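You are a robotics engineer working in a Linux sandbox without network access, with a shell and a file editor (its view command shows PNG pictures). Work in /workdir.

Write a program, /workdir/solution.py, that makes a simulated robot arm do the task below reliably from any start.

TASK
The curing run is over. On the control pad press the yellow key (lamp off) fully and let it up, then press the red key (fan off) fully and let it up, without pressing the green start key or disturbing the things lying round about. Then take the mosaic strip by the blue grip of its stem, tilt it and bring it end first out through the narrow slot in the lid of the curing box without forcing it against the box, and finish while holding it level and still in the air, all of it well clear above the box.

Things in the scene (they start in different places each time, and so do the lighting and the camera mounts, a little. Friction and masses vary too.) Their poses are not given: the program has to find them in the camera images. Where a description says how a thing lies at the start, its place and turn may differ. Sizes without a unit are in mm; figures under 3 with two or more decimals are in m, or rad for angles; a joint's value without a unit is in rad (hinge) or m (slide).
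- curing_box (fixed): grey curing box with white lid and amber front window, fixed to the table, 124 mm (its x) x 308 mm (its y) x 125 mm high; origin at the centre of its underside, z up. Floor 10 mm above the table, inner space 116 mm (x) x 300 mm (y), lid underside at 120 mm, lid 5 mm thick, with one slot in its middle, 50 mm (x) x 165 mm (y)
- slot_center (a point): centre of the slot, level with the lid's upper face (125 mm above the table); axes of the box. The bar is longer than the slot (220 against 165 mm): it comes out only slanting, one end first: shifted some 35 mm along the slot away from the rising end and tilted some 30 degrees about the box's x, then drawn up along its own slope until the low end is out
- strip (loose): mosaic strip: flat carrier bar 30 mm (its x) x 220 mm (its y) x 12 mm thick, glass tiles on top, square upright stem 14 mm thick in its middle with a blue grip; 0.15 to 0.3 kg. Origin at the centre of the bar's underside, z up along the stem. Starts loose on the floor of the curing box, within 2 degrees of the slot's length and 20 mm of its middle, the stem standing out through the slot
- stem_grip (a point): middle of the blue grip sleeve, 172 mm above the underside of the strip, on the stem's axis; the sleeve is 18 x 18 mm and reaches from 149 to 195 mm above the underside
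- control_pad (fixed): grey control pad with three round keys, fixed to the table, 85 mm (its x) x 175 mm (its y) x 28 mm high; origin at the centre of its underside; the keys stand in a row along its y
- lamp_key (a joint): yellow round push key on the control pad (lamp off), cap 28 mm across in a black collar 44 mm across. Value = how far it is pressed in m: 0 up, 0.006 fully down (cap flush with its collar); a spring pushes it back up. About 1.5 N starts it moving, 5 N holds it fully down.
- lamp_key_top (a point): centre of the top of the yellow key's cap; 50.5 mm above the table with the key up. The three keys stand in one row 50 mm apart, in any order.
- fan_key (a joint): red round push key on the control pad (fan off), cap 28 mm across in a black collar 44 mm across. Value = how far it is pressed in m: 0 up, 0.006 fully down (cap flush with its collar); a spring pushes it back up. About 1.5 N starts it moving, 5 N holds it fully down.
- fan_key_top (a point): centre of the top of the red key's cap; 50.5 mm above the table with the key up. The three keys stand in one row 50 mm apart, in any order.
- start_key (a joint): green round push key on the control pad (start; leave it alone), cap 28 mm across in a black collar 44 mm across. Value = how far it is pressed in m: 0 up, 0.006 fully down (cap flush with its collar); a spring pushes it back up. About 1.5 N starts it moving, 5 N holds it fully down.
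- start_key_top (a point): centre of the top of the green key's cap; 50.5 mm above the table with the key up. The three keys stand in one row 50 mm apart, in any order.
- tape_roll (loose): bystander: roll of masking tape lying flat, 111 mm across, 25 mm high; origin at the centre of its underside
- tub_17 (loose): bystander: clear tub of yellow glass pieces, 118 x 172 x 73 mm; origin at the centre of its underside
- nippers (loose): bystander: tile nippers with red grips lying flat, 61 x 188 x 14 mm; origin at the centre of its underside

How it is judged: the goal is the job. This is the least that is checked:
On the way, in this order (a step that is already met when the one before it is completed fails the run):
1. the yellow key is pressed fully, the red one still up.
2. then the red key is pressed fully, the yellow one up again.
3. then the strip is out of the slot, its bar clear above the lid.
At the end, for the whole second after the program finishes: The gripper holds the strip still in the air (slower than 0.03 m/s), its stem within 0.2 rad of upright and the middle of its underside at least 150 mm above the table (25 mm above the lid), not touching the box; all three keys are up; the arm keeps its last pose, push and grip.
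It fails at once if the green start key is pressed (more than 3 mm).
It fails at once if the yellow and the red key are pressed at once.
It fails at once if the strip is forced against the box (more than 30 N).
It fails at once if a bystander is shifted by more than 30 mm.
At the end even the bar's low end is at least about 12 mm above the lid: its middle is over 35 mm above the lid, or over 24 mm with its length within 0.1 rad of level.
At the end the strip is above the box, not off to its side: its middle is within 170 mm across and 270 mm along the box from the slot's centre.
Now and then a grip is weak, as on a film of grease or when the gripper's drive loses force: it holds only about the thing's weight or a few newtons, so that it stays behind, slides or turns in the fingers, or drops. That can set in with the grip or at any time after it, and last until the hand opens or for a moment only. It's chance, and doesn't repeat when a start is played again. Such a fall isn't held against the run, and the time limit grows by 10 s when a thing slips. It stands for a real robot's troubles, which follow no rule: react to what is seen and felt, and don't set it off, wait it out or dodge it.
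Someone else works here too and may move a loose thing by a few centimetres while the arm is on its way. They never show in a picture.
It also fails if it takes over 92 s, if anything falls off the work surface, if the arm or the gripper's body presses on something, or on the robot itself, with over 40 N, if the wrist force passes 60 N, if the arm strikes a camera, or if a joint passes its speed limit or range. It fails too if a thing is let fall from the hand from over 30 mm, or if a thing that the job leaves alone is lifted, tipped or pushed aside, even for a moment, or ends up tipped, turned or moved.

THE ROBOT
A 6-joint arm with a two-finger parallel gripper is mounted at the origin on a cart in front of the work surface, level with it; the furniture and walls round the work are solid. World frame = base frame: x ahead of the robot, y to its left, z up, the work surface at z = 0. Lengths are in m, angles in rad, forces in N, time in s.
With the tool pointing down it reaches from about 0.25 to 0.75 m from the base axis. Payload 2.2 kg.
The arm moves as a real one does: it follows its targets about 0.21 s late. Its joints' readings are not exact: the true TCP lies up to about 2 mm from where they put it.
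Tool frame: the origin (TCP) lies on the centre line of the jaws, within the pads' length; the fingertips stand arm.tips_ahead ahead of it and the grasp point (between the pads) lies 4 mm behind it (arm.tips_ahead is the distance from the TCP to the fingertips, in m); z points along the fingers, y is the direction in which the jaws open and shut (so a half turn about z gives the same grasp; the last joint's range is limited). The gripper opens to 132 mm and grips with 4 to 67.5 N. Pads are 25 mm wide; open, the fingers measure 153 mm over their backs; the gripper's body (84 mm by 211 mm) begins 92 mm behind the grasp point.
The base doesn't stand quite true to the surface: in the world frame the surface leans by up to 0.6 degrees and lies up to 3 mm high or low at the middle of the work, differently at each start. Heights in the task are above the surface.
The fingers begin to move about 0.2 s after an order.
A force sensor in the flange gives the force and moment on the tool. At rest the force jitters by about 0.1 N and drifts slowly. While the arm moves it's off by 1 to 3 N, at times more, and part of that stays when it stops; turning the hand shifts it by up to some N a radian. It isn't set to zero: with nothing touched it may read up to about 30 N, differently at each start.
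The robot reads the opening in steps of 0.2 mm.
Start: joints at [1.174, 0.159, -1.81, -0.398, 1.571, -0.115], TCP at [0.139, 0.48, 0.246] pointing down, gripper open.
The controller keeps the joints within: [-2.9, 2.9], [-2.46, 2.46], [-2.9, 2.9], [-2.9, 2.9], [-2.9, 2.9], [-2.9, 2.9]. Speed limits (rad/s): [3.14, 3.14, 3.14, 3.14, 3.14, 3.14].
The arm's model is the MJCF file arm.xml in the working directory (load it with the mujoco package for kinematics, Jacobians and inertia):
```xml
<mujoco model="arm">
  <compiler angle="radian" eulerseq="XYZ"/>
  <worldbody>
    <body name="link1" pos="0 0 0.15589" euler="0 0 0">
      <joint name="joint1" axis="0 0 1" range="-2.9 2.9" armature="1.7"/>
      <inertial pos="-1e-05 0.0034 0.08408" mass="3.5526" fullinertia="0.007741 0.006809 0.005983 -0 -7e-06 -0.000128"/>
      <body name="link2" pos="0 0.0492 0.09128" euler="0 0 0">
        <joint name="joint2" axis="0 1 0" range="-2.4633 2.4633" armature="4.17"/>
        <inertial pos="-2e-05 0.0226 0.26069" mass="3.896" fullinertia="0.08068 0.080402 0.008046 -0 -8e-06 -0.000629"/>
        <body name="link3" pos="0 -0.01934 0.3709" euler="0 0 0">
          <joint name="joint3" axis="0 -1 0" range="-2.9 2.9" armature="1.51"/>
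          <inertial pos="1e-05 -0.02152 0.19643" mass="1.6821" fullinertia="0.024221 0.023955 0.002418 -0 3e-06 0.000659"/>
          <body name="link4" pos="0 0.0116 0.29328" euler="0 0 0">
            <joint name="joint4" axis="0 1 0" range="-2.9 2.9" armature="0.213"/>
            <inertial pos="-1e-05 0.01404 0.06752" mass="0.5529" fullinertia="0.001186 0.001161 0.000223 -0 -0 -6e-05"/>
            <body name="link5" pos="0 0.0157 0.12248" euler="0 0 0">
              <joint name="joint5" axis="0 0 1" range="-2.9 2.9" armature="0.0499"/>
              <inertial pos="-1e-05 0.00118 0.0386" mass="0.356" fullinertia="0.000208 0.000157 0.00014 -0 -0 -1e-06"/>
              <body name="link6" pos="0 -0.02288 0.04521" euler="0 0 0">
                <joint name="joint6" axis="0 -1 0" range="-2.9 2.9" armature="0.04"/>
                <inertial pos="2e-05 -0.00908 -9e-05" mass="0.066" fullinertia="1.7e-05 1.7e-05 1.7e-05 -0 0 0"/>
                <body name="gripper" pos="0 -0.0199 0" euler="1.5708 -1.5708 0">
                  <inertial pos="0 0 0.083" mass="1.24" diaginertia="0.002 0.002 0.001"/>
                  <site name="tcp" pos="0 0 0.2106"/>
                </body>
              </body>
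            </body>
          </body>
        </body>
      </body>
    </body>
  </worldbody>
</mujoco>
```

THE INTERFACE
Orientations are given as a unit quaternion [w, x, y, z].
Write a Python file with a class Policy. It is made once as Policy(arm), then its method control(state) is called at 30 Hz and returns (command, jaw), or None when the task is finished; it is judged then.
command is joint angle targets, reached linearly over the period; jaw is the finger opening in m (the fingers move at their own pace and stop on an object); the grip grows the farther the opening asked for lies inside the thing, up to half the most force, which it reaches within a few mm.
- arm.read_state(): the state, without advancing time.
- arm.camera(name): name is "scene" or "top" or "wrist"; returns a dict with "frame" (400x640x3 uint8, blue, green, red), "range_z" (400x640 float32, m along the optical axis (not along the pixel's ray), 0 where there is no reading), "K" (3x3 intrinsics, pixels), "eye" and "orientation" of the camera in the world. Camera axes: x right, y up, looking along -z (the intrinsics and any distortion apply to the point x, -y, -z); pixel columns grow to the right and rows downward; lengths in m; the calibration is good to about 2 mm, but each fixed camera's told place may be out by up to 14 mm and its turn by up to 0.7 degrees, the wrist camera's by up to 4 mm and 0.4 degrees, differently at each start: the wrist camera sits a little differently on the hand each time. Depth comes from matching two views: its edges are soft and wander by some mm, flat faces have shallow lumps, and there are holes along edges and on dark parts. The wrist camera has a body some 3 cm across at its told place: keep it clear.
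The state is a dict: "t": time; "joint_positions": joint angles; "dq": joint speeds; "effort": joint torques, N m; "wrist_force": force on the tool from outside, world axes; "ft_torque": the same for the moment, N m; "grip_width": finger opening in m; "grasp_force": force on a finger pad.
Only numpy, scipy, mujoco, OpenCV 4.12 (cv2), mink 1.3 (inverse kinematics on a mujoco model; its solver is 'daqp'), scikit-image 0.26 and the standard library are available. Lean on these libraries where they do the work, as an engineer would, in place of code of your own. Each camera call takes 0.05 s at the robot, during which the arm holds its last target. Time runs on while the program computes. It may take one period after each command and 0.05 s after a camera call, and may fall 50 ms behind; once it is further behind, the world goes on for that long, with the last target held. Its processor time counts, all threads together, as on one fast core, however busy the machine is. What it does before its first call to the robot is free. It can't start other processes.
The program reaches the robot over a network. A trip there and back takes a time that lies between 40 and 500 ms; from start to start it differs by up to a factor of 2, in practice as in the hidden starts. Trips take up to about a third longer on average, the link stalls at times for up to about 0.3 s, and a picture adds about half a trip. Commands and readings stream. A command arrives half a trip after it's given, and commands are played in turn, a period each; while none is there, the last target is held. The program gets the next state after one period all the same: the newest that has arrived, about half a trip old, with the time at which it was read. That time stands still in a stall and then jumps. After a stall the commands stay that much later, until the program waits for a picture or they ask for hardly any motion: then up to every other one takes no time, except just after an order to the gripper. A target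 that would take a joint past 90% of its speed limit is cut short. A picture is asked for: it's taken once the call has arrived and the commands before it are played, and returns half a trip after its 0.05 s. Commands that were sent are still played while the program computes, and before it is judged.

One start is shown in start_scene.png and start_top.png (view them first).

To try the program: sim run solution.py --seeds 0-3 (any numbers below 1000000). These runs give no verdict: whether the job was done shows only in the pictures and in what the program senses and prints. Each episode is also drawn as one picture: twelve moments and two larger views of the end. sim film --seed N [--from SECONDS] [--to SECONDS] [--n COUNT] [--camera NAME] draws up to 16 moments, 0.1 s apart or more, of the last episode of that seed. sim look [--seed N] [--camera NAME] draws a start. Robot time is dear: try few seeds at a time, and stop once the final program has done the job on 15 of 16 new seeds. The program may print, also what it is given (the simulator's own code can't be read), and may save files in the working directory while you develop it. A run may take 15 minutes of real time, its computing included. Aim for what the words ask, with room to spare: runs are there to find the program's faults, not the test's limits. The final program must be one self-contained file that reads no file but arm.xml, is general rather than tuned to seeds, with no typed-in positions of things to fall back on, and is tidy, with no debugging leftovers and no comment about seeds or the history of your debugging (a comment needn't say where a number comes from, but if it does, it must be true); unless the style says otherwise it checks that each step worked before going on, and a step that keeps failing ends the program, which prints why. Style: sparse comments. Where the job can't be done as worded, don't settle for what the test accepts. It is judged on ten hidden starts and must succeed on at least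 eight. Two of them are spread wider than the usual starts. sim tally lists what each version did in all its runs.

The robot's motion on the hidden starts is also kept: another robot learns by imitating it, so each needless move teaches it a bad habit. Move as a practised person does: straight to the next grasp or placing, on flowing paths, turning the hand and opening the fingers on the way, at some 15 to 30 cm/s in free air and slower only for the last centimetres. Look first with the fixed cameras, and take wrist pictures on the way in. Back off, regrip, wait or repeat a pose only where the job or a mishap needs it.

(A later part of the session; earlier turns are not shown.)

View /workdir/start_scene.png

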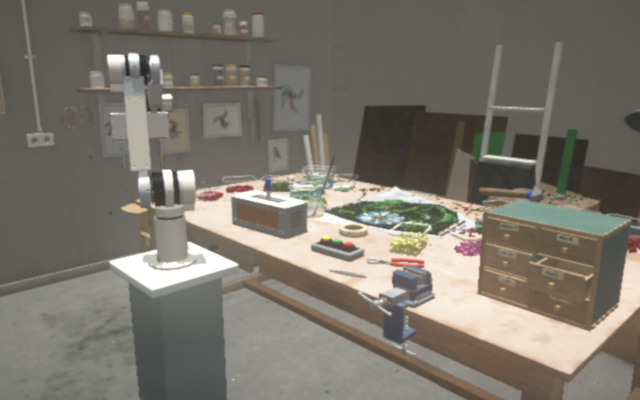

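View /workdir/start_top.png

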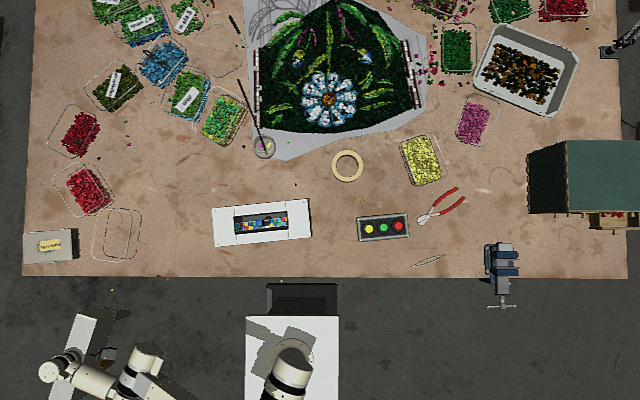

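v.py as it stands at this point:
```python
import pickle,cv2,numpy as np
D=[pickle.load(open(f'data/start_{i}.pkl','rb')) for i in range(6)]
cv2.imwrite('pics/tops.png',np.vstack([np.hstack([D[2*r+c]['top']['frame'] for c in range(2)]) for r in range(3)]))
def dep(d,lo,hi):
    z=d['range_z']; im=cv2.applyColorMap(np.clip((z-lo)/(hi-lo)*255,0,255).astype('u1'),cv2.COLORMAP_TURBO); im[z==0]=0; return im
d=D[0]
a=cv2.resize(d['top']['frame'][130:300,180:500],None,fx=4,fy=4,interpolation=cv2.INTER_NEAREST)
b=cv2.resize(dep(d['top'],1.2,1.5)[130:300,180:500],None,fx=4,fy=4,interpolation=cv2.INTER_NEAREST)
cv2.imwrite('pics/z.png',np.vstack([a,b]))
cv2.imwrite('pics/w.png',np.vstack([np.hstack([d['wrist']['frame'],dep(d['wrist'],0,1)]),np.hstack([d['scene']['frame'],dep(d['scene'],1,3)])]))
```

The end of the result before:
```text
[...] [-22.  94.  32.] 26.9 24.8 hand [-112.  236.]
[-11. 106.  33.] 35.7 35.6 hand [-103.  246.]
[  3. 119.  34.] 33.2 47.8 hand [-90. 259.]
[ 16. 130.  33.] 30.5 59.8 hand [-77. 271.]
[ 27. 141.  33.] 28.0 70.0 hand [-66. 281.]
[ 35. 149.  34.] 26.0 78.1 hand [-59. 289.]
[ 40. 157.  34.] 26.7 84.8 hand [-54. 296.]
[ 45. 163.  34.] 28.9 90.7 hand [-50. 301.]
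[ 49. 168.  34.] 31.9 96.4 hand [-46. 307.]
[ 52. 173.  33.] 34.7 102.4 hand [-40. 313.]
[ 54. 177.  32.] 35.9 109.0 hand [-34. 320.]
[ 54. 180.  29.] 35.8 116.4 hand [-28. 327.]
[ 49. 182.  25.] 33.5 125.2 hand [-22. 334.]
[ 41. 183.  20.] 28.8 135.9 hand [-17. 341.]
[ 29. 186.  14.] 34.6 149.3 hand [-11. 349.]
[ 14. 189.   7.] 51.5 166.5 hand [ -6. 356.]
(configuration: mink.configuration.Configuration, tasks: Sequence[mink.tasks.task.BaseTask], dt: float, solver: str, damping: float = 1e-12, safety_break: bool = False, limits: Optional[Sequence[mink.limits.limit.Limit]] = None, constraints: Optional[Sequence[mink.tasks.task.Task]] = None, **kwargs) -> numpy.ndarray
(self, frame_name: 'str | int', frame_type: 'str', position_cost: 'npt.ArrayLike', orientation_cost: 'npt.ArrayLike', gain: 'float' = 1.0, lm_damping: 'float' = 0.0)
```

```bash
cd /workdir; cat > solution.py <<'E'
"""Press the lamp and fan keys, then draw the mosaic strip out through the slot of the curing box."""
import itertools

import cv2
import mink
import mujoco
import numpy as np
from scipy.interpolate import BSpline
from scipy.optimize import least_squares
from scipy.spatial.transform import Rotation

DT = 1 / 30
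UP = np.array([0.0, 0.0, 1.0])
DOWN = Rotation.from_rotvec([np.pi, 0, 0])

LID_HEIGHT = 0.125
LID_HALF = np.array([0.062, 0.154])
SLOT_HALF = np.array([0.025, 0.0825])
FLOOR_HEIGHT = 0.010
STEM_TOP = 0.195
KEY_HEIGHT = 0.0505
KEY_RADIUS = 0.014
KEY_PITCH = 0.050
KEY_TRAVEL = 0.006
HUES = {"yellow": (27, 9), "red": (0, 9), "green": (66, 18), "blue": (110, 12), "pad": (18, 8)}

# Spline control points of the way out: the bar's middle along the slot (m), its height (m), its tilt (deg).
WAY_OUT = np.array([[0, 0.010, 0], [0, 0.030, 0], [-0.017, 0.043, 9], [-0.045, 0.082, 36], [0.031, 0.140, 32],
                    [0.047, 0.168, 36], [0.064, 0.184, 30], [0.023, 0.184, 11], [0, 0.195, 0]])


class Failure(Exception):
    pass


def yawed(angle):
    return Rotation.from_rotvec(angle * UP)


def wrapped(angle, period=np.pi):
    return (angle + period / 2) % period - period / 2


def spline(points, count=120):
    degree = min(3, len(points) - 1)
    knots = np.r_[[0] * degree, np.linspace(0, 1, len(points) - degree + 1), [1] * degree]
    return BSpline(knots, np.array(points, float), degree)(np.linspace(0, 1, count))


class View:
    """A picture with its rays and points in the world frame."""

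    def __init__(self, shot, shift=0.0):
        self.hsv = cv2.cvtColor(shot["frame"], cv2.COLOR_BGR2HSV)
        self.depth, self.K = shot["range_z"], shot["K"]
        self.eye = shot["eye"] + shift
        self.axes = Rotation.from_quat(shot["orientation"], scalar_first=True).as_matrix() * [1, -1, -1]
        to_ray = self.axes @ np.linalg.inv(self.K)
        rows, cols = (np.arange(n)[:, None] for n in self.depth.shape)
        self.rays = np.float32(rows * to_ray[:, 1] + to_ray[:, 2])[:, None] + np.float32(cols * to_ray[:, 0])
        self.points = np.float32(self.eye) + self.rays * np.where(self.depth > 0, self.depth, np.nan)[..., None]

    def coloured(self, name, saturation=110):
        hue, spread = HUES[name]
        off = np.abs((self.hsv[..., 0].astype(np.int16) - hue + 90) % 180 - 90)
        return (off <= spread) & (self.hsv[..., 1] > saturation) & (self.hsv[..., 2] > 30)

    def at_height(self, pixels, z):
        rays = self.rays[pixels]
        return self.eye + rays * ((z - self.eye[2]) / rays[:, 2:])

    def project(self, points):
        p = (points - self.eye) @ self.axes @ self.K.T
        return p[..., :2] / p[..., 2:]


def blobs(mask, least):
    count, labels, stats, _ = cv2.connectedComponentsWithStats(np.uint8(mask), connectivity=4)
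    for i in np.argsort(-stats[:, 4]):
        x, y, w, h, area = stats[i]
        if i and area >= least:
            rows, cols = np.nonzero(labels[y:y + h, x:x + w] == i)
            yield rows + y, cols + x


def height_map(view):
    p = view.points[::6, ::6].reshape(-1, 3)
    p = p[(np.abs(p[:, 2]) < 0.05) & (p[:, 0] > 0.2) & (np.hypot(p[:, 0], p[:, 1]) < 0.8)]
    basis = np.c_[p[:, :2], np.ones(len(p))]
    plane = np.array([0, 0, np.median(p[:, 2])])
    for band in (0.02, 0.01, 0.006, 0.004):
        near = np.abs(p[:, 2] - basis @ plane) < band
        plane = np.linalg.lstsq(basis[near], p[near, 2], rcond=None)[0]
    return view.points @ np.float32([-plane[0], -plane[1], 1]) - plane[2]


def find_keys(view, eligible):
    """Tops of three caps of the right size and colours that stand in a row, or None."""
    caps = {}
    for name in ("yellow", "red", "green"):
        caps[name] = []
        for pixels in blobs(view.coloured(name, 90) & eligible, 25):
            z = view.points[pixels][:, 2]
            if np.isfinite(z).sum() < 8:
                continue
            z = np.nanmedian(z)
            centre, radius = cv2.minEnclosingCircle(np.float32(view.at_height(pixels, z)[:, :2] * 1000))
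            if 0.65 < radius / 1000 / KEY_RADIUS < 1.35:
                caps[name].append(np.r_[np.array(centre) / 1000, z])
    best, best_error = None, 0.015
    for row in itertools.product(*caps.values()):
        gaps = sorted(np.linalg.norm((a - b)[:2]) for a, b in itertools.combinations(row, 2))
        error = np.abs(gaps - KEY_PITCH * np.array([1, 1, 2])).sum()
        if error < best_error:
            best, best_error = dict(zip(caps, row)), error
    return best


def find_lid(view, height):
    """Rough centre and yaw of the lid in the top picture, or None."""
    for pixels in blobs((np.abs(height - LID_HEIGHT) < 0.02) & (view.hsv[..., 1] < 70), 800):
        z = np.median(view.points[pixels][:, 2])
        centre, size, angle = cv2.minAreaRect(np.float32(view.at_height(pixels, z)[:, :2] * 1000))
        if np.abs(np.sort(size) / 1000 - 2 * LID_HALF).max() < 0.03:
            return np.r_[np.array(centre) / 1000, z], wrapped(np.radians(angle + 90 * (size[0] > size[1])))
    return None


class Policy:
    def __init__(self, arm):
        self.arm = arm
        self.model = mujoco.MjModel.from_xml_path("arm.xml")
        self.solver = mink.Configuration(self.model)
        self.sensed = mink.Configuration(self.model)
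        self.task = mink.FrameTask("tcp", "site", 1.0, 0.3)
        self.limits = [mink.ConfigurationLimit(self.model)]
        self.camera_shift = np.zeros(3)
        self.steps = self.job()

    def control(self, state):
        self.state = state
        try:
            return next(self.steps, None)
        except Failure as why:
            print("Stopped:", why)
            return None

    def hand(self):
        self.sensed.update(self.state["joint_positions"])
        pose = self.sensed.get_transform_frame_to_world("tcp", "site")
        return pose.translation().copy(), Rotation.from_matrix(pose.rotation().as_matrix())

    def command(self, pos, rot):
        self.task.set_target(mink.SE3(np.r_[rot.as_quat(scalar_first=True), pos]))
        for _ in range(2):
            self.solver.integrate_inplace(
                mink.solve_ik(self.solver, [self.task], DT, "daqp", damping=1e-6, limits=self.limits), DT)
        self.pos, self.rot = pos, rot
        return self.solver.q.copy(), self.jaw

    def wait(self, seconds):
        for _ in range(round(seconds / DT)):
            yield self.solver.q.copy(), self.jaw

    def follow(self, points, rots, speed, end_speed=0.0, start_speed=0.0, accel=0.6):
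        turns = (rots[1:] * rots[:-1].inv()).as_rotvec()
        moves = np.c_[np.diff(points, axis=0), 0.22 * turns]
        ds = np.linalg.norm(moves, axis=1) + 1e-9
        bend = np.linalg.norm(np.diff(moves / ds[:, None], axis=0), axis=1) / ds[1:]
        v = np.minimum(speed, np.r_[start_speed, np.sqrt(accel / (bend + 1e-6)), end_speed])
        for i in range(len(ds)):
            v[i + 1] = min(v[i + 1], np.sqrt(v[i] ** 2 + 2 * accel * ds[i]))
        for i in reversed(range(len(ds))):
            v[i] = min(v[i], np.sqrt(v[i + 1] ** 2 + 2 * accel * ds[i]))
        times = np.r_[0, np.cumsum(2 * ds / (v[1:] + v[:-1]))]
        for t in np.linspace(0, times[-1], int(np.ceil(times[-1] / DT)) + 1)[1:]:
            i = min(np.searchsorted(times, t), len(ds)) - 1
            t -= times[i]
            part = t * (v[i] + (v[i + 1] - v[i]) * t / (2 * (times[i + 1] - times[i]))) / ds[i]
            yield self.command(points[i] + part * moves[i, :3], Rotation.from_rotvec(part * turns[i]) * rots[i])

    def move(self, via, rot=None, speed=0.28, **profile):
        points = spline([self.pos, *via])
        turn = np.zeros(3) if rot is None else (rot * self.rot.inv()).as_rotvec()
        share = np.linspace(0, 1, len(points))[:, None]
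        yield from self.follow(points, Rotation.from_rotvec(share * turn) * self.rot, speed, **profile)

    def look(self):
        shot = self.arm.camera("wrist")
        return View(shot, self.rot.apply(self.camera_shift))

    def survey(self):
        view = View(self.arm.camera("top"))
        height = height_map(view)
        keys = find_keys(view, ~(np.abs(height - KEY_HEIGHT) > 0.025))
        lid = find_lid(view, height)
        print(keys, lid)
        return keys, lid

    def job(self):
        self.solver.update(self.state["joint_positions"])
        self.pos, self.rot = self.hand()
        self.jaw = 0.0
        self.look()
        keys, (centre, yaw) = self.survey()
        grip = yawed(yaw) * DOWN
        across, along = yawed(yaw).apply(np.eye(3)[:2])
        spot = np.r_[keys["yellow"][:2], KEY_HEIGHT + 0.08] - 0.03 * across
        yield from self.move([np.r_[self.pos[:2] * 0.6 + centre[:2] * 0.4, 0.28], np.r_[centre[:2], 0.29], np.r_[spot[:2] * 0.75 + centre[:2] * 0.25, 0.26], spot], grip)
        view = self.look()
        keys = find_keys(view, ~(np.abs(view.points[..., 2] - KEY_HEIGHT) > 0.025))
        print(keys)
        yield from self.wait(0.5)
        view = self.look()
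        keys = find_keys(view, ~(np.abs(view.points[..., 2] - KEY_HEIGHT) > 0.025))
        print(keys)
        for name in ("yellow", "red"):
            top = keys[name] + self.arm.tips_ahead * UP
            yield from self.move([np.r_[self.pos[:2], max(self.pos[2], top[2] + 0.035)], top + 0.035 * UP, top + 0.006 * UP], end_speed=0.01)
            zero = self.state["wrist_force"][2]
            while self.state["wrist_force"][2] - zero < 11 and self.pos[2] > top[2] - 0.016:
                yield self.command(self.pos - 0.008 * DT * UP, self.rot)
            yield from self.wait(0.5)
        spot = np.r_[centre[:2], 0.27] - 0.02 * across
        yield from self.move([self.pos + 0.1 * UP, np.r_[spot[:2] * 0.3 + self.pos[:2] * 0.7, 0.27], spot])
        self.jaw = 0.07
        self.look()
        yield from self.wait(1.0)
        self.look()
E
cat > dbg_tail.py <<'E'


import pickle as _pk, time as _tm, os as _os
class _Arm:
    def __init__(s, arm, log): s._a=arm; s.log=log; s.tips_ahead=arm.tips_ahead
    def read_state(s): return s._a.read_state()
    def camera(s,n):
        d=s._a.camera(n); s.log['shots'].append((n,len(s.log['steps']),d,s.pol.pos.copy(),s.pol.rot.as_quat())); return d
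_P=Policy
class Policy(_P):
    def __init__(s,arm):
        s.log={'shots':[],'steps':[]}; a=_Arm(arm,s.log); a.pol=s; _P.__init__(s,a)
    def control(s,st):
        try: out=_P.control(s,st)
        except Exception:
            import traceback; traceback.print_exc(); print(traceback.format_exc()); out=None
        s.log['steps'].append((st,out,s.pos.copy(),s.rot.as_quat()))
        if out is None:
            n='data/run_%03d.pkl'%len([f for f in _os.listdir('data') if f.startswith('run')])
            _pk.dump(s.log,open(n,'wb')); print(n)
        return out
E
cat > go.sh <<'E'
cat solution.py dbg_tail.py > dbg.py; sim run dbg.py --seeds $1 $2
E
python - <<'E'
import pickle,time
from solution import *
for i in range(6):
    t=time.time();v=View(pickle.load(open(f'data/start_{i}.pkl','rb'))['top']);h=height_map(v)
    print(find_keys(v,~(np.abs(h-KEY_HEIGHT)>.025)),find_lid(v,h),time.time()-t)
E
sh go.sh 0-1
```

```text
{'yellow': array([ 0.51150787, -0.28100174,  0.05229938]), 'red': array([ 0.49166882, -0.32673099,  0.05075711]), 'green': array([ 0.52842194, -0.23395723,  0.05455548])} (array([0.55498621, 0.14221486, 0.13244021]), np.float64(-0.4032691680652487)) 0.02793121337890625
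{'yellow': array([ 0.52372986, -0.29225616,  0.04901302]), 'red': array([ 0.53191254, -0.2429875 ,  0.05060339]), 'green': array([ 0.51427637, -0.34122284,  0.0521276 ])} (array([0.59000311, 0.20760428, 0.13415635]), np.float64(-0.11883410942291661)) 0.017312049865722656
{'yellow': array([ 0.48842252, -0.17165115,  0.04019809]), 'red': array([ 0.52777441, -0.26465601,  0.03591287]), 'green': array([ 0.50881238, -0.21799228,  0.03681529])} (array([0.55616357, 0.15548056, 0.1163699 ]), np.float64(-0.2118637857796184)) 0.015084981918334961
{'yellow': array([ 0.5428844, -0.2691221,  0.0518412]), 'red': array([ 0.53214844, -0.16985995,  0.05128688]), 'green': array([ 0.53698236, -0.21934689,  0.05555344])} (array([0.46867279, 0.18660143, 0.12509918]), np.float64(0.34821730069653944)) 0.014825105667114258
{'yellow': array([ 0.50690204, -0.35009811,  0.0363512 ]), 'red': array([ 0.52200238, -0.30335089,  0.03480315]), 'green': array([ 0.53848041, -0.25626349,  0.03246003])} (array([0.51253845, 0.22427304, 0.11644459]), np.float64(-0.06071381442524526)) 0.014726877212524414
{'yellow': array([ 0.41561081, -0.2657735 ,  0.04063725]), 'red': array([ 0.40560287, -0.31375684,  0.04393178]), 'green': array([ 0.42744299, -0.216479  ,  0.04159188])} (array([0.53181616, 0.19965753, 0.11691707]), np.float64(0.07239502985519941)) 0.013620615005493164
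seed 0: ran (16.71 s)
  peaks (forces smoothed over 0.04 s; joint_speed as a share of its limit): {'wrist_N': 41.24, 'joint_speed': 0.18}
  printed:
    {'yellow': array([ 0.51149997, -0.28094522,  0.05273473]), 'red': array([ 0.49167993, -0.32720721,  0.04782605]), 'green': array([ 0.52846057, -0.23407999,  0.0532794 ])} (array([0.55593622, 0.14283809, 0.13297975]), np.float64(-0.39794471009785326))
    {'yellow': array([ 0.50259705, -0.28349271,  0.05212575]), 'red': array([ 0.4846156 , -0.32934946,  0.05186692]), 'green': array([ 0.52052795, -0.2379984 ,  0.05236131])}
    {'yellow': array([ 0.50243521, -0.28387579,  0.05229315]), 'red': array([ 0.48460052, -0.32958151,  0.05184926]), 'green': array([ 0.52043005, -0.23811263,  0.05240153])}
    data/run_000.pkl
seed 1: ran (16.61 s)
  peaks (forces smoothed over 0.04 s; joint_speed as a share of its limit): {'wrist_N': 32.96, 'joint_speed': 0.2}
  printed:
    {'yellow': array([ 0.48842316, -0.17172803,  0.03872609]), 'red': array([ 0.52779773, -0.26471735,  0.03536475]), 'green': array([ 0.508802  , -0.21793282,  0.03751248])} (array([0.55725842, 0.15628447, 0.11645848]), np.float64(-0.21085404825231535))
    {'yellow': array([ 0.497298  , -0.18771185,  0.05140939]), 'red': array([ 0.53596674, -0.27807053,  0.05116287]), 'green': array([ 0.51653143, -0.23295395,  0.05156609])}
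    {'yellow': array([ 0.49738083, -0.18783943,  0.05143166]), 'red': array([ 0.53532385, -0.27820035,  0.0512093 ]), 'green': array([ 0.51659888, -0.23325081,  0.05149913])}
    data/run_001.pkl
seed 0 drawn, picture: /workdir/pics/film_8_0.png
seed 1 drawn, picture: /workdir/pics/film_8_1.png
2 run
```

```bash
cd /workdir; cat > an.py <<'E'
import pickle,sys,numpy as np,cv2,mujoco
from scipy.spatial.transform import Rotation as Ro
m=mujoco.MjModel.from_xml_path('arm.xml');d=mujoco.MjData(m)
def fk(q):
    d.qpos[:]=q;mujoco.mj_kinematics(m,d);return d.site_xpos[0].copy(),d.site_xmat[0].reshape(3,3).copy()
def load(n):
    import glob
    L=pickle.load(open(glob.glob(f'data/run_{n}*.pkl')[0],'rb'));S=L['steps']
    L['t']=np.array([s[0]['t'] for s in S]);L['p']=np.array([fk(s[0]['joint_positions'])[0] for s in S]);L['c']=np.array([s[2] for s in S])
    L['R']=np.array([fk(s[0]['joint_positions'])[1] for s in S])
    for k,a in dict(F='wrist_force',T='ft_torque',w='grip_width',g='grasp_force',q='joint_positions').items(): L[k]=np.array([s[0][a] for s in S])
    return L
def sheet(L,out='pics/w.png',k=None,cols=2):
    ims=[]
    for i,s in enumerate(L['shots']):
        if k is None or i in k:
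            im=s[2]['frame'].copy();cv2.putText(im,f'{i} t={L["t"][min(s[1],len(L["t"])-1)]:.1f}',(5,20),0,.6,(255,0,255),2);ims.append(im)
    while len(ims)%cols: ims.append(ims[0]*0)
    cv2.imwrite(out,np.vstack([np.hstack(ims[i:i+cols]) for i in range(0,len(ims),cols)]))
def table(L,a=0,b=1e9,st=1):
    np.set_printoptions(suppress=True,linewidth=200)
    for i in range(0,len(L['t']),st):
        if a<=L['t'][i]<=b: print(i,'%.2f'%L['t'][i],(L['c'][i]*1000).round(1),(L['p'][i]*1000).round(1),(L['F'][i]-L['F'][0]).round(1),(L['T'][i]-L['T'][0]).round(3),'%.1f %.1f'%(L['w'][i]*1000,L['g'][i]))
E
python -c "
from an import *
L=load('000');sheet(L);table(L,0,4.5,4);table(L,5,11.5,2)
import matplotlib"
```

View /workdir/pics/w.png

View /workdir/pics/film_8_0.png

```text
0 0.00 [139.1 479.7 245.7] [138.9 479.8 245.6] [0. 0. 0.] [0. 0. 0.] 132.4 0.0
4 0.36 [145.  474.9 246.9] [138.9 479.9 245.6] [-0.  -0.5  0. ] [ 0.007 -0.005  0.   ] 132.4 0.0
8 0.49 [158.6 463.9 249.6] [139.1 479.8 246.1] [-0.6  0.7 -0.4] [0.023 0.052 0.002] 130.3 0.0
12 0.62 [180.  446.6 253.7] [146.  477.4 250.3] [-1.7  1.1  0. ] [ 0.036  0.063 -0.001] 99.4 0.0
16 0.76 [206.9 424.6 258.5] [159.6 465.4 252. ] [-3.2 -0.9  0.4] [0.    0.069 0.007] 62.1 0.0
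20 0.88 [234.  402.3 262.9] [178.9 449.7 255.1] [-1.7 -0.4 -1. ] [-0.002  0.063  0.006] 26.8 0.0
24 1.02 [260.9 379.7 266.9] [205.8 428.3 260.1] [ 2.6  1.5 -0.2] [-0.019  0.014 -0.005] 1.9 0.0
28 1.16 [287.4 356.8 270.5] [232.5 406.4 264.6] [0.7 0.4 0. ] [-0.044  0.034  0.01 ] 0.5 0.0
32 1.28 [313.4 333.5 273.6] [257.6 385.4 268.4] [-1.   0.3  0.2] [-0.061  0.037  0.008] 0.5 0.0
36 1.43 [338.8 309.8 276.3] [285.4 360.7 271.6] [ 1.3 -0.4 -1.8] [-0.06   0.015  0.004] 0.5 0.0
40 1.56 [363.5 285.3 278.4] [309.9 336.1 272.1] [-0.3  0.6 -0.3] [-0.089  0.037  0.011] 0.5 0.0
44 1.69 [387.1 260.1 280. ] [334.7 312.1 274.5] [ 1.2 -0.9 -1.3] [-0.098  0.025  0.018] 0.5 0.0
48 1.82 [409.4 234.  281.1] [357.8 289.4 279. ] [ 1.4  0.1 -1.5] [-0.126  0.022  0.012] 0.5 0.0
52 1.95 [430.2 206.7 281.6] [381.5 264.4 282.2] [ 3.9 -0.3 -1. ] [-0.125  0.037  0.022] 0.5 0.0
56 2.08 [449.  178.3 281.6] [403.9 238.4 283.3] [ 1.9 -0.9 -0.3] [-0.146  0.042  0.023] 0.5 0.0
60 2.22 [465.4 148.7 281.1] [424.8 211.5 284. ] [ 0.7 -2.3 -0. ] [-0.186  0.07   0.033] 0.5 0.0
64 2.35 [479.2 117.8 280.1] [443.9 183.3 284.1] [ 3.  -1.4 -0.9] [-0.2    0.063  0.036] 0.5 0.0
68 2.48 [490.   85.8 278.6] [460.6 153.9 283.7] [ 2.4 -2.  -0.9] [-0.208  0.065  0.039] 0.5 0.0
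72 2.62 [497.9  53.  276.4] [475.2 121.3 282.4] [ 3.5 -2.5 -0.5] [-0.217  0.086  0.06 ] 0.5 0.0
76 2.75 [503.3  19.7 273.1] [484.9  91.5 280.6] [ 4.4 -0.8 -1.6] [-0.222  0.08   0.053] 0.5 0.0
80 2.88 [506.4 -13.7 268.5] [492.8  59.  278. ] [ 4.  -3.8  0.2] [-0.232  0.092  0.062] 0.5 0.0
84 3.02 [507.7 -47.  262.1] [498.8  26.1 275. ] [ 2.9 -5.4  1.4] [-0.258  0.112  0.076] 0.5 0.0
88 3.15 [507.2 -79.9 253.7] [503.3  -7.1 271.5] [ 4.4 -2.5 -0.9] [-0.257  0.143  0.082] 0.5 0.0
92 3.28 [ 505.5 -112.1  243.1] [506.9 -40.6 267.9] [ 4.9 -3.9 -0.3] [-0.26   0.156  0.098] 0.5 0.0
96 3.42 [ 502.7 -143.4  229.9] [507.5 -75.8 260.1] [ 3.1 -4.1  0.9] [-0.297  0.203  0.102] 0.5 0.0
100 3.56 [ 499.1 -173.4  214. ] [ 506.  -108.1  249.5] [ 5.2 -6.5 -0.7] [-0.31   0.202  0.112] 0.5 0.0
104 3.68 [ 495.1 -201.8  195.4] [ 503.8 -137.6  237.6] [ 4.3 -4.9  0.5] [-0.291  0.228  0.128] 0.5 0.0
108 3.83 [ 490.9 -228.3  173.9] [ 500.5 -169.8  221.2] [ 5.4 -5.1  0.4] [-0.293  0.26   0.145] 0.5 0.0
112 3.95 [ 487.3 -249.3  153.6] [ 497.  -196.8  204.2] [ 4.  -4.6 -0.4] [-0.311  0.278  0.15 ] 0.5 0.0
116 4.08 [ 485.1 -262.3  139. ] [ 493.1 -223.3  183.7] [ 4.6 -7.5  0.3] [-0.336  0.282  0.155] 0.5 0.0
120 4.22 [ 484.  -268.5  131.5] [ 489.3 -244.6  163.8] [ 4.5 -7.6  0.9] [-0.341  0.295  0.164] 0.5 0.0
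124 4.48 [ 483.8 -269.3  130.5] [ 484.8 -266.3  137.7] [ 3.4 -5.7 -0.6] [-0.321  0.332  0.171] 0.5 0.0
140 5.14 [ 485.1 -270.3  128. ] [ 483.9 -269.3  130.6] [ 3.4 -6.4 -0.4] [-0.321  0.32   0.176] 0.5 0.0
142 5.20 [ 487.2 -272.   123.5] [ 483.9 -269.3  130.6] [ 3.2 -6.5 -0.2] [-0.311  0.325  0.177] 0.5 0.0
144 5.28 [ 490.3 -274.3  116.6] [ 484.  -269.4  130.3] [ 3.3 -6.7  0.3] [-0.316  0.328  0.174] 0.5 0.0
146 5.34 [ 493.9 -277.2  107.1] [ 484.2 -269.6  128.9] [ 3.4 -6.   0.8] [-0.295  0.334  0.181] 0.5 0.0
148 5.41 [ 497.8 -280.2   95.2] [ 484.7 -270.   125.6] [ 3.1 -5.6  0.2] [-0.306  0.314  0.168] 0.5 0.0
150 5.47 [ 500.4 -282.3   84.5] [ 485.5 -270.7  120.7] [ 2.4 -5.7  0.5] [-0.261  0.361  0.175] 0.5 0.0
152 5.53 [ 501.8 -283.4   76.2] [ 488.3 -272.9  114.1] [ 3.7 -6.5  1. ] [-0.311  0.327  0.17 ] 0.5 0.0
154 5.61 [ 502.3 -283.8   70.3] [ 492.4 -276.1  104.8] [ 3.8 -5.8  0.9] [-0.326  0.292  0.169] 0.5 0.0
156 5.67 [ 502.4 -283.9   67. ] [ 495.2 -278.4   94.9] [ 4.5 -6.6  0.8] [-0.349  0.289  0.171] 0.5 0.0
158 5.73 [ 502.4 -283.9   66. ] [ 496.9 -279.8   86.4] [ 4.7 -7.2  1.5] [-0.338  0.289  0.168] 0.5 0.0
160 5.80 [ 502.4 -283.9   65.5] [ 498.2 -280.8   77.9] [ 4.  -6.5 -0.5] [-0.32   0.304  0.172] 0.5 0.0
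162 5.88 [ 502.4 -283.9   65. ] [ 499.4 -281.7   71.3] [ 4.2 -7.1 -0.3] [-0.334  0.279  0.165] 0.5 0.0
164 5.94 [ 502.4 -283.9   64.4] [ 500.3 -282.4   68.2] [ 4.4 -6.6 -0.5] [-0.342  0.29   0.165] 0.5 0.0
166 6.01 [ 502.4 -283.9   63.9] [ 501.2 -283.    66.7] [ 3.7 -5.5 -0.1] [-0.304  0.307  0.18 ] 0.5 0.0
168 6.08 [ 502.4 -283.9   63.4] [ 501.8 -283.4   66. ] [ 3.5 -5.6 -0.1] [-0.303  0.308  0.181] 0.5 0.0
170 6.13 [ 502.4 -283.9   62.8] [ 502.1 -283.7   65.5] [ 3.2 -6.2 -0.4] [-0.314  0.313  0.169] 0.5 0.0
172 6.20 [ 502.4 -283.9   62.3] [ 502.3 -283.8   65. ] [ 4.  -6.2  0.1] [-0.312  0.293  0.172] 0.5 0.0
174 6.28 [ 502.4 -283.9   61.8] [ 502.5 -283.9   64.4] [ 3.6 -6.2 -0.2] [-0.308  0.309  0.173] 0.5 0.0
176 6.34 [ 502.4 -283.9   61.2] [ 502.6 -284.1   63.9] [ 3.9 -6.  -0.1] [-0.291  0.305  0.174] 0.5 0.0
178 6.41 [ 502.4 -283.9   60.7] [ 502.8 -284.1   63.4] [ 3.9 -6.3  0.1] [-0.311  0.307  0.171] 0.5 0.0
180 6.47 [ 502.4 -283.9   60.2] [ 502.9 -284.2   63. ] [ 3.3 -6.3  0.4] [-0.299  0.306  0.176] 0.5 0.0
182 6.53 [ 502.4 -283.9   59.6] [ 503.  -284.3   62.5] [ 3.4 -6.7  0.3] [-0.313  0.312  0.176] 0.5 0.0
184 6.61 [ 502.4 -283.9   59.1] [ 503.1 -284.4   62. ] [ 3.5 -6.1 -0. ] [-0.307  0.321  0.172] 0.5 0.0
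186 6.67 [ 502.4 -283.9   58.6] [ 503.3 -284.5   61.6] [ 3.5 -5.9  0.4] [-0.291  0.324  0.181] 0.5 0.0
188 6.73 [ 502.4 -283.9   58. ] [ 503.4 -284.6   61.2] [ 3.8 -6.1  0.2] [-0.296  0.319  0.184] 0.5 0.0
190 6.81 [ 502.4 -283.9   57.5] [ 503.5 -284.7   60.7] [ 3.3 -6.3 -0.2] [-0.288  0.339  0.177] 0.5 0.0
192 6.87 [ 502.4 -283.9   57. ] [ 503.6 -284.8   60.3] [ 3.2 -5.7  0. ] [-0.282  0.344  0.182] 0.5 0.0
194 6.93 [ 502.4 -283.9   56.4] [ 503.8 -284.9   59.9] [ 3.5 -5.8  0.6] [-0.289  0.323  0.184] 0.5 0.0
196 7.00 [ 502.4 -283.9   55.9] [ 503.9 -284.9   59.5] [ 2.3 -5.2  1.8] [-0.131  0.581  0.187] 0.5 0.7
198 7.07 [ 502.4 -283.9   55.4] [ 503.8 -284.9   59. ] [ 3.6 -6.5  1.8] [-0.344  0.235  0.173] 0.5 0.8
200 7.13 [ 502.4 -283.9   54.8] [ 503.8 -284.9   58.5] [ 4.3 -6.6  2.5] [-0.449  0.045  0.172] 0.5 1.0
202 7.20 [ 502.4 -283.9   54.3] [ 503.8 -284.8   57.9] [ 5.6 -6.8  2.4] [-0.541 -0.124  0.162] 0.5 1.1
204 7.28 [ 502.4 -283.9   53.8] [ 503.7 -284.8   57.3] [ 6.2 -7.5  2.3] [-0.599 -0.182  0.167] 0.5 1.3
206 7.33 [ 502.4 -283.9   53.2] [ 503.5 -284.7   56.7] [ 6.1 -8.3  2.7] [-0.67  -0.221  0.158] 0.5 1.5
208 7.40 [ 502.4 -283.9   52.7] [ 503.4 -284.6   56. ] [ 6.5 -8.4  3.8] [-0.711 -0.293  0.153] 0.5 1.7
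210 7.47 [ 502.4 -283.9   52.2] [ 503.4 -284.6   55.4] [ 7.  -8.7  3.5] [-0.77  -0.375  0.141] 0.5 1.8
212 7.53 [ 502.4 -283.9   51.6] [ 503.3 -284.5   54.9] [ 7.6 -8.2  4.1] [-0.778 -0.446  0.149] 0.5 2.0
214 7.60 [ 502.4 -283.9   51.1] [ 503.3 -284.5   54.3] [ 7.8 -8.4  4.2] [-0.819 -0.506  0.147] 0.5 2.2
216 7.67 [ 502.4 -283.9   50.6] [ 503.2 -284.5   53.6] [ 7.6 -8.5  4.7] [-0.854 -0.572  0.152] 0.5 2.4
218 7.74 [ 502.4 -283.9   50.3] [ 503.3 -284.5   53.4] [ 2.5 -4.8 14.2] [0.043 0.75  0.165] 0.5 7.1
220 7.81 [ 502.4 -283.9   50.3] [ 503.3 -284.5   53.3] [ 0.3 -3.5 17.8] [0.4   1.349 0.163] 0.5 9.0
222 7.87 [ 502.4 -283.9   50.3] [ 503.3 -284.5   53.3] [-2.5 -1.8 22.8] [0.847 2.02  0.177] 0.5 11.3
224 7.93 [ 502.4 -283.9   50.3] [ 503.3 -284.6   53.2] [-4.3 -0.3 25.7] [1.153 2.493 0.169] 0.5 12.9
226 8.01 [ 502.4 -283.9   50.3] [ 503.4 -284.5   53.2] [-5.6  0.  27.5] [1.311 2.741 0.174] 0.5 13.6
228 8.07 [ 502.4 -283.9   50.3] [ 503.4 -284.6   53.2] [-6.   0.4 28. ] [1.377 2.847 0.178] 0.5 13.9
230 8.14 [ 502.4 -283.9   50.3] [ 503.4 -284.6   53.2] [-6.2  0.6 28.6] [1.418 2.913 0.174] 0.5 14.1
232 8.20 [ 502.4 -283.9   50.3] [ 503.4 -284.6   53.2] [-6.2  0.6 28.5] [1.44  2.937 0.177] 0.5 14.2
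234 8.27 [ 502.4 -283.9   51.5] [ 503.4 -284.6   53.2] [-6.5  0.9 28.7] [1.447 2.957 0.176] 0.5 14.3
236 8.34 [ 502.4 -284.1   55.2] [ 503.4 -284.6   53.2] [-6.6  0.9 29. ] [1.449 2.964 0.179] 0.5 14.3
238 8.40 [ 502.  -284.9   61.4] [ 503.4 -284.6   53.2] [-6.4  0.5 28.6] [1.454 2.958 0.18 ] 0.5 14.3
240 8.47 [ 501.  -287.5   69.5] [ 503.4 -284.6   53.2] [-6.6  0.7 28.9] [1.457 2.962 0.178] 0.5 14.3
242 8.54 [ 499.3 -292.    76.8] [ 503.3 -284.5   53.3] [-0.4 -3.  23.9] [0.534 1.515 0.165] 0.5 12.1
244 8.60 [ 497.  -297.9   82.1] [ 502.2 -284.    53.6] [ 9.1 -9.1  3.6] [-0.732 -0.737  0.134] 0.5 2.4
246 8.67 [ 494.3 -304.8   85.2] [ 499.3 -283.2   55.1] [ 7.2 -6.7  1.6] [-0.317 -0.588  0.173] 0.5 1.9
248 8.73 [ 491.4 -312.    85.9] [ 496.9 -284.5   59.6] [ 6.  -4.3  0.5] [-0.066  0.085  0.162] 0.5 0.6
250 8.81 [ 488.8 -318.8   84.2] [ 495.2 -289.4   67.2] [ 3.9 -5.4 -1.5] [-0.273  0.305  0.162] 0.5 0.0
252 8.87 [ 486.7 -324.2   80.4] [ 494.7 -295.3   73.7] [ 3.  -5.7 -1.3] [-0.299  0.282  0.164] 0.5 0.0
254 8.94 [ 485.3 -327.8   74.9] [ 493.3 -303.6   79.7] [ 2.3 -6.9  0.3] [-0.328  0.314  0.171] 0.5 0.0
256 9.01 [ 484.7 -329.3   69.6] [ 491.3 -310.7   81.9] [ 3.6 -6.6  0.2] [-0.34   0.329  0.178] 0.5 0.0
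258 9.07 [ 484.6 -329.6   66.5] [ 489.5 -316.4   83.1] [ 2.8 -7.4  0.8] [-0.352  0.331  0.169] 0.5 0.0
260 9.14 [ 484.6 -329.6   65.6] [ 487.  -322.    81.6] [ 4.3 -6.4  1.2] [-0.329  0.332  0.173] 0.5 0.0
262 9.20 [ 484.6 -329.6   65. ] [ 485.8 -325.2   77.9] [ 3.8 -7.4 -0.2] [-0.346  0.328  0.174] 0.5 0.0
264 9.27 [ 484.6 -329.6   64.5] [ 485.1 -327.5   73.4] [ 4.3 -6.4  0.3] [-0.319  0.327  0.177] 0.5 0.0
266 9.34 [ 484.6 -329.6   64. ] [ 484.9 -328.9   69.6] [ 4.7 -6.  -0.5] [-0.32   0.292  0.165] 0.5 0.0
268 9.41 [ 484.6 -329.6   63.4] [ 485.  -329.5   67.7] [ 3.1 -6.4  0.2] [-0.331  0.333  0.175] 0.5 0.0
270 9.45 [ 484.6 -329.6   62.9] [ 485.2 -329.8   67. ] [ 3.4 -6.4  0.1] [-0.324  0.335  0.176] 0.5 0.0
272 9.54 [ 484.6 -329.6   62.4] [ 485.6 -330.2   66.1] [ 4.  -6.5 -0.5] [-0.321  0.314  0.175] 0.5 0.0
274 9.60 [ 484.6 -329.6   61.8] [ 485.8 -330.3   65.7] [ 3.8 -6.8  0.6] [-0.318  0.322  0.17 ] 0.5 0.0
276 9.67 [ 484.6 -329.6   61.3] [ 485.9 -330.4   65.3] [ 3.2 -7.1  0.5] [-0.326  0.328  0.166] 0.5 0.0
278 9.73 [ 484.6 -329.6   60.8] [ 486.1 -330.5   64.9] [ 3.9 -7.   0.1] [-0.342  0.295  0.172] 0.5 0.0
280 9.80 [ 484.6 -329.6   60.2] [ 485.8 -330.3   64.2] [ 3.8 -6.5  0.4] [-0.32   0.3    0.166] 0.5 0.0
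282 9.88 [ 484.6 -329.6   59.7] [ 485.3 -329.9   63.1] [ 3.6 -6.3  0.4] [-0.314  0.317  0.166] 0.5 0.0
284 9.93 [ 484.6 -329.6   59.2] [ 485.1 -329.7   62.4] [ 3.2 -6.5  0.5] [-0.318  0.315  0.169] 0.5 0.0
286 10.00 [ 484.6 -329.6   58.6] [ 485.  -329.6   61.8] [ 3.5 -6.8  0.1] [-0.336  0.324  0.167] 0.5 0.0
288 10.07 [ 484.6 -329.6   58.1] [ 484.9 -329.6   61.1] [ 3.4 -6.   0.3] [-0.308  0.318  0.175] 0.5 0.0
290 10.14 [ 484.6 -329.6   57.6] [ 484.9 -329.5   60.5] [ 4.  -5.7  0.2] [-0.3    0.292  0.176] 0.5 0.0
292 10.20 [ 484.6 -329.6   57. ] [ 484.8 -329.5   59.9] [ 3.7 -6.3 -0.1] [-0.319  0.31   0.168] 0.5 0.0
294 10.28 [ 484.6 -329.6   56.5] [ 484.8 -329.5   59.3] [ 3.7 -7.1  0.4] [-0.318  0.316  0.168] 0.5 0.2
296 10.34 [ 484.6 -329.6   56. ] [ 484.8 -329.5   58.9] [ 3.  -6.1  1.8] [-0.139  0.509  0.172] 0.5 0.8
298 10.40 [ 484.6 -329.6   55.4] [ 484.8 -329.5   58.5] [ 2.8 -5.4  2.2] [-0.112  0.535  0.178] 0.5 0.9
300 10.47 [ 484.6 -329.6   54.9] [ 484.8 -329.5   57.9] [ 3.3 -4.9  2.3] [-0.069  0.548  0.185] 0.5 1.1
302 10.54 [ 484.6 -329.6   54.4] [ 484.8 -329.5   57.3] [ 2.8 -5.3  2.8] [-0.048  0.595  0.181] 0.5 1.2
304 10.60 [ 484.6 -329.6   53.8] [ 484.8 -329.5   56.9] [ 4.  -3.9  3.4] [0.307 0.348 0.169] 0.5 1.4
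306 10.68 [ 484.6 -329.6   53.3] [ 484.8 -329.5   56.3] [ 3.8 -3.9  3.8] [0.337 0.37  0.163] 0.5 1.5
308 10.73 [ 484.6 -329.6   52.8] [ 484.8 -329.5   55.8] [ 3.5 -3.8  3.6] [0.377 0.384 0.175] 0.5 1.7
310 10.80 [ 484.6 -329.6   52.2] [ 484.8 -329.5   55.2] [ 3.  -3.7  4.1] [0.401 0.41  0.172] 0.5 1.8
312 10.87 [ 484.6 -329.6   51.7] [ 484.8 -329.5   54.7] [ 2.9 -3.4  4.6] [0.447 0.448 0.174] 0.5 2.0
314 10.94 [ 484.6 -329.6   51.2] [ 484.8 -329.5   54.1] [ 3.2 -3.3  4.2] [0.479 0.48  0.175] 0.5 2.2
316 11.01 [ 484.6 -329.6   50.6] [ 484.8 -329.5   53.6] [ 3.2 -3.1  4.4] [0.505 0.491 0.171] 0.5 2.3
318 11.07 [ 484.6 -329.6   50.1] [ 484.8 -329.6   53.2] [ 0.1 -0.6 10.2] [1.099 1.242 0.186] 0.5 5.0
320 11.14 [ 484.6 -329.6   50.1] [ 484.9 -329.6   53.1] [-4.1  1.6 16.2] [1.779 2.103 0.194] 0.5 8.0
322 11.20 [ 484.6 -329.6   50.1] [ 484.9 -329.6   53.1] [-6.2  3.8 20. ] [2.218 2.705 0.196] 0.5 10.2
324 11.28 [ 484.6 -329.6   50.1] [ 484.9 -329.6   53. ] [-10.1   6.2  25.7] [2.857 3.54  0.198] 0.5 13.0
326 11.34 [ 484.6 -329.6   50.1] [ 484.9 -329.7   52.9] [-12.2   8.2  29.4] [3.301 4.103 0.207] 0.5 15.0
328 11.40 [ 484.6 -329.6   50.1] [ 485.  -329.7   52.9] [-13.3   8.7  31.6] [3.494 4.357 0.209] 0.5 15.8
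330 11.47 [ 484.6 -329.6   50.1] [ 484.9 -329.6   52.9] [-14.    9.3  32.1] [3.615 4.507 0.205] 0.5 16.3
Traceback (most recent call last):
  File "<string>", line 4, in <module>
    import matplotlib
ModuleNotFoundError: No module named 'matplotlib'
```

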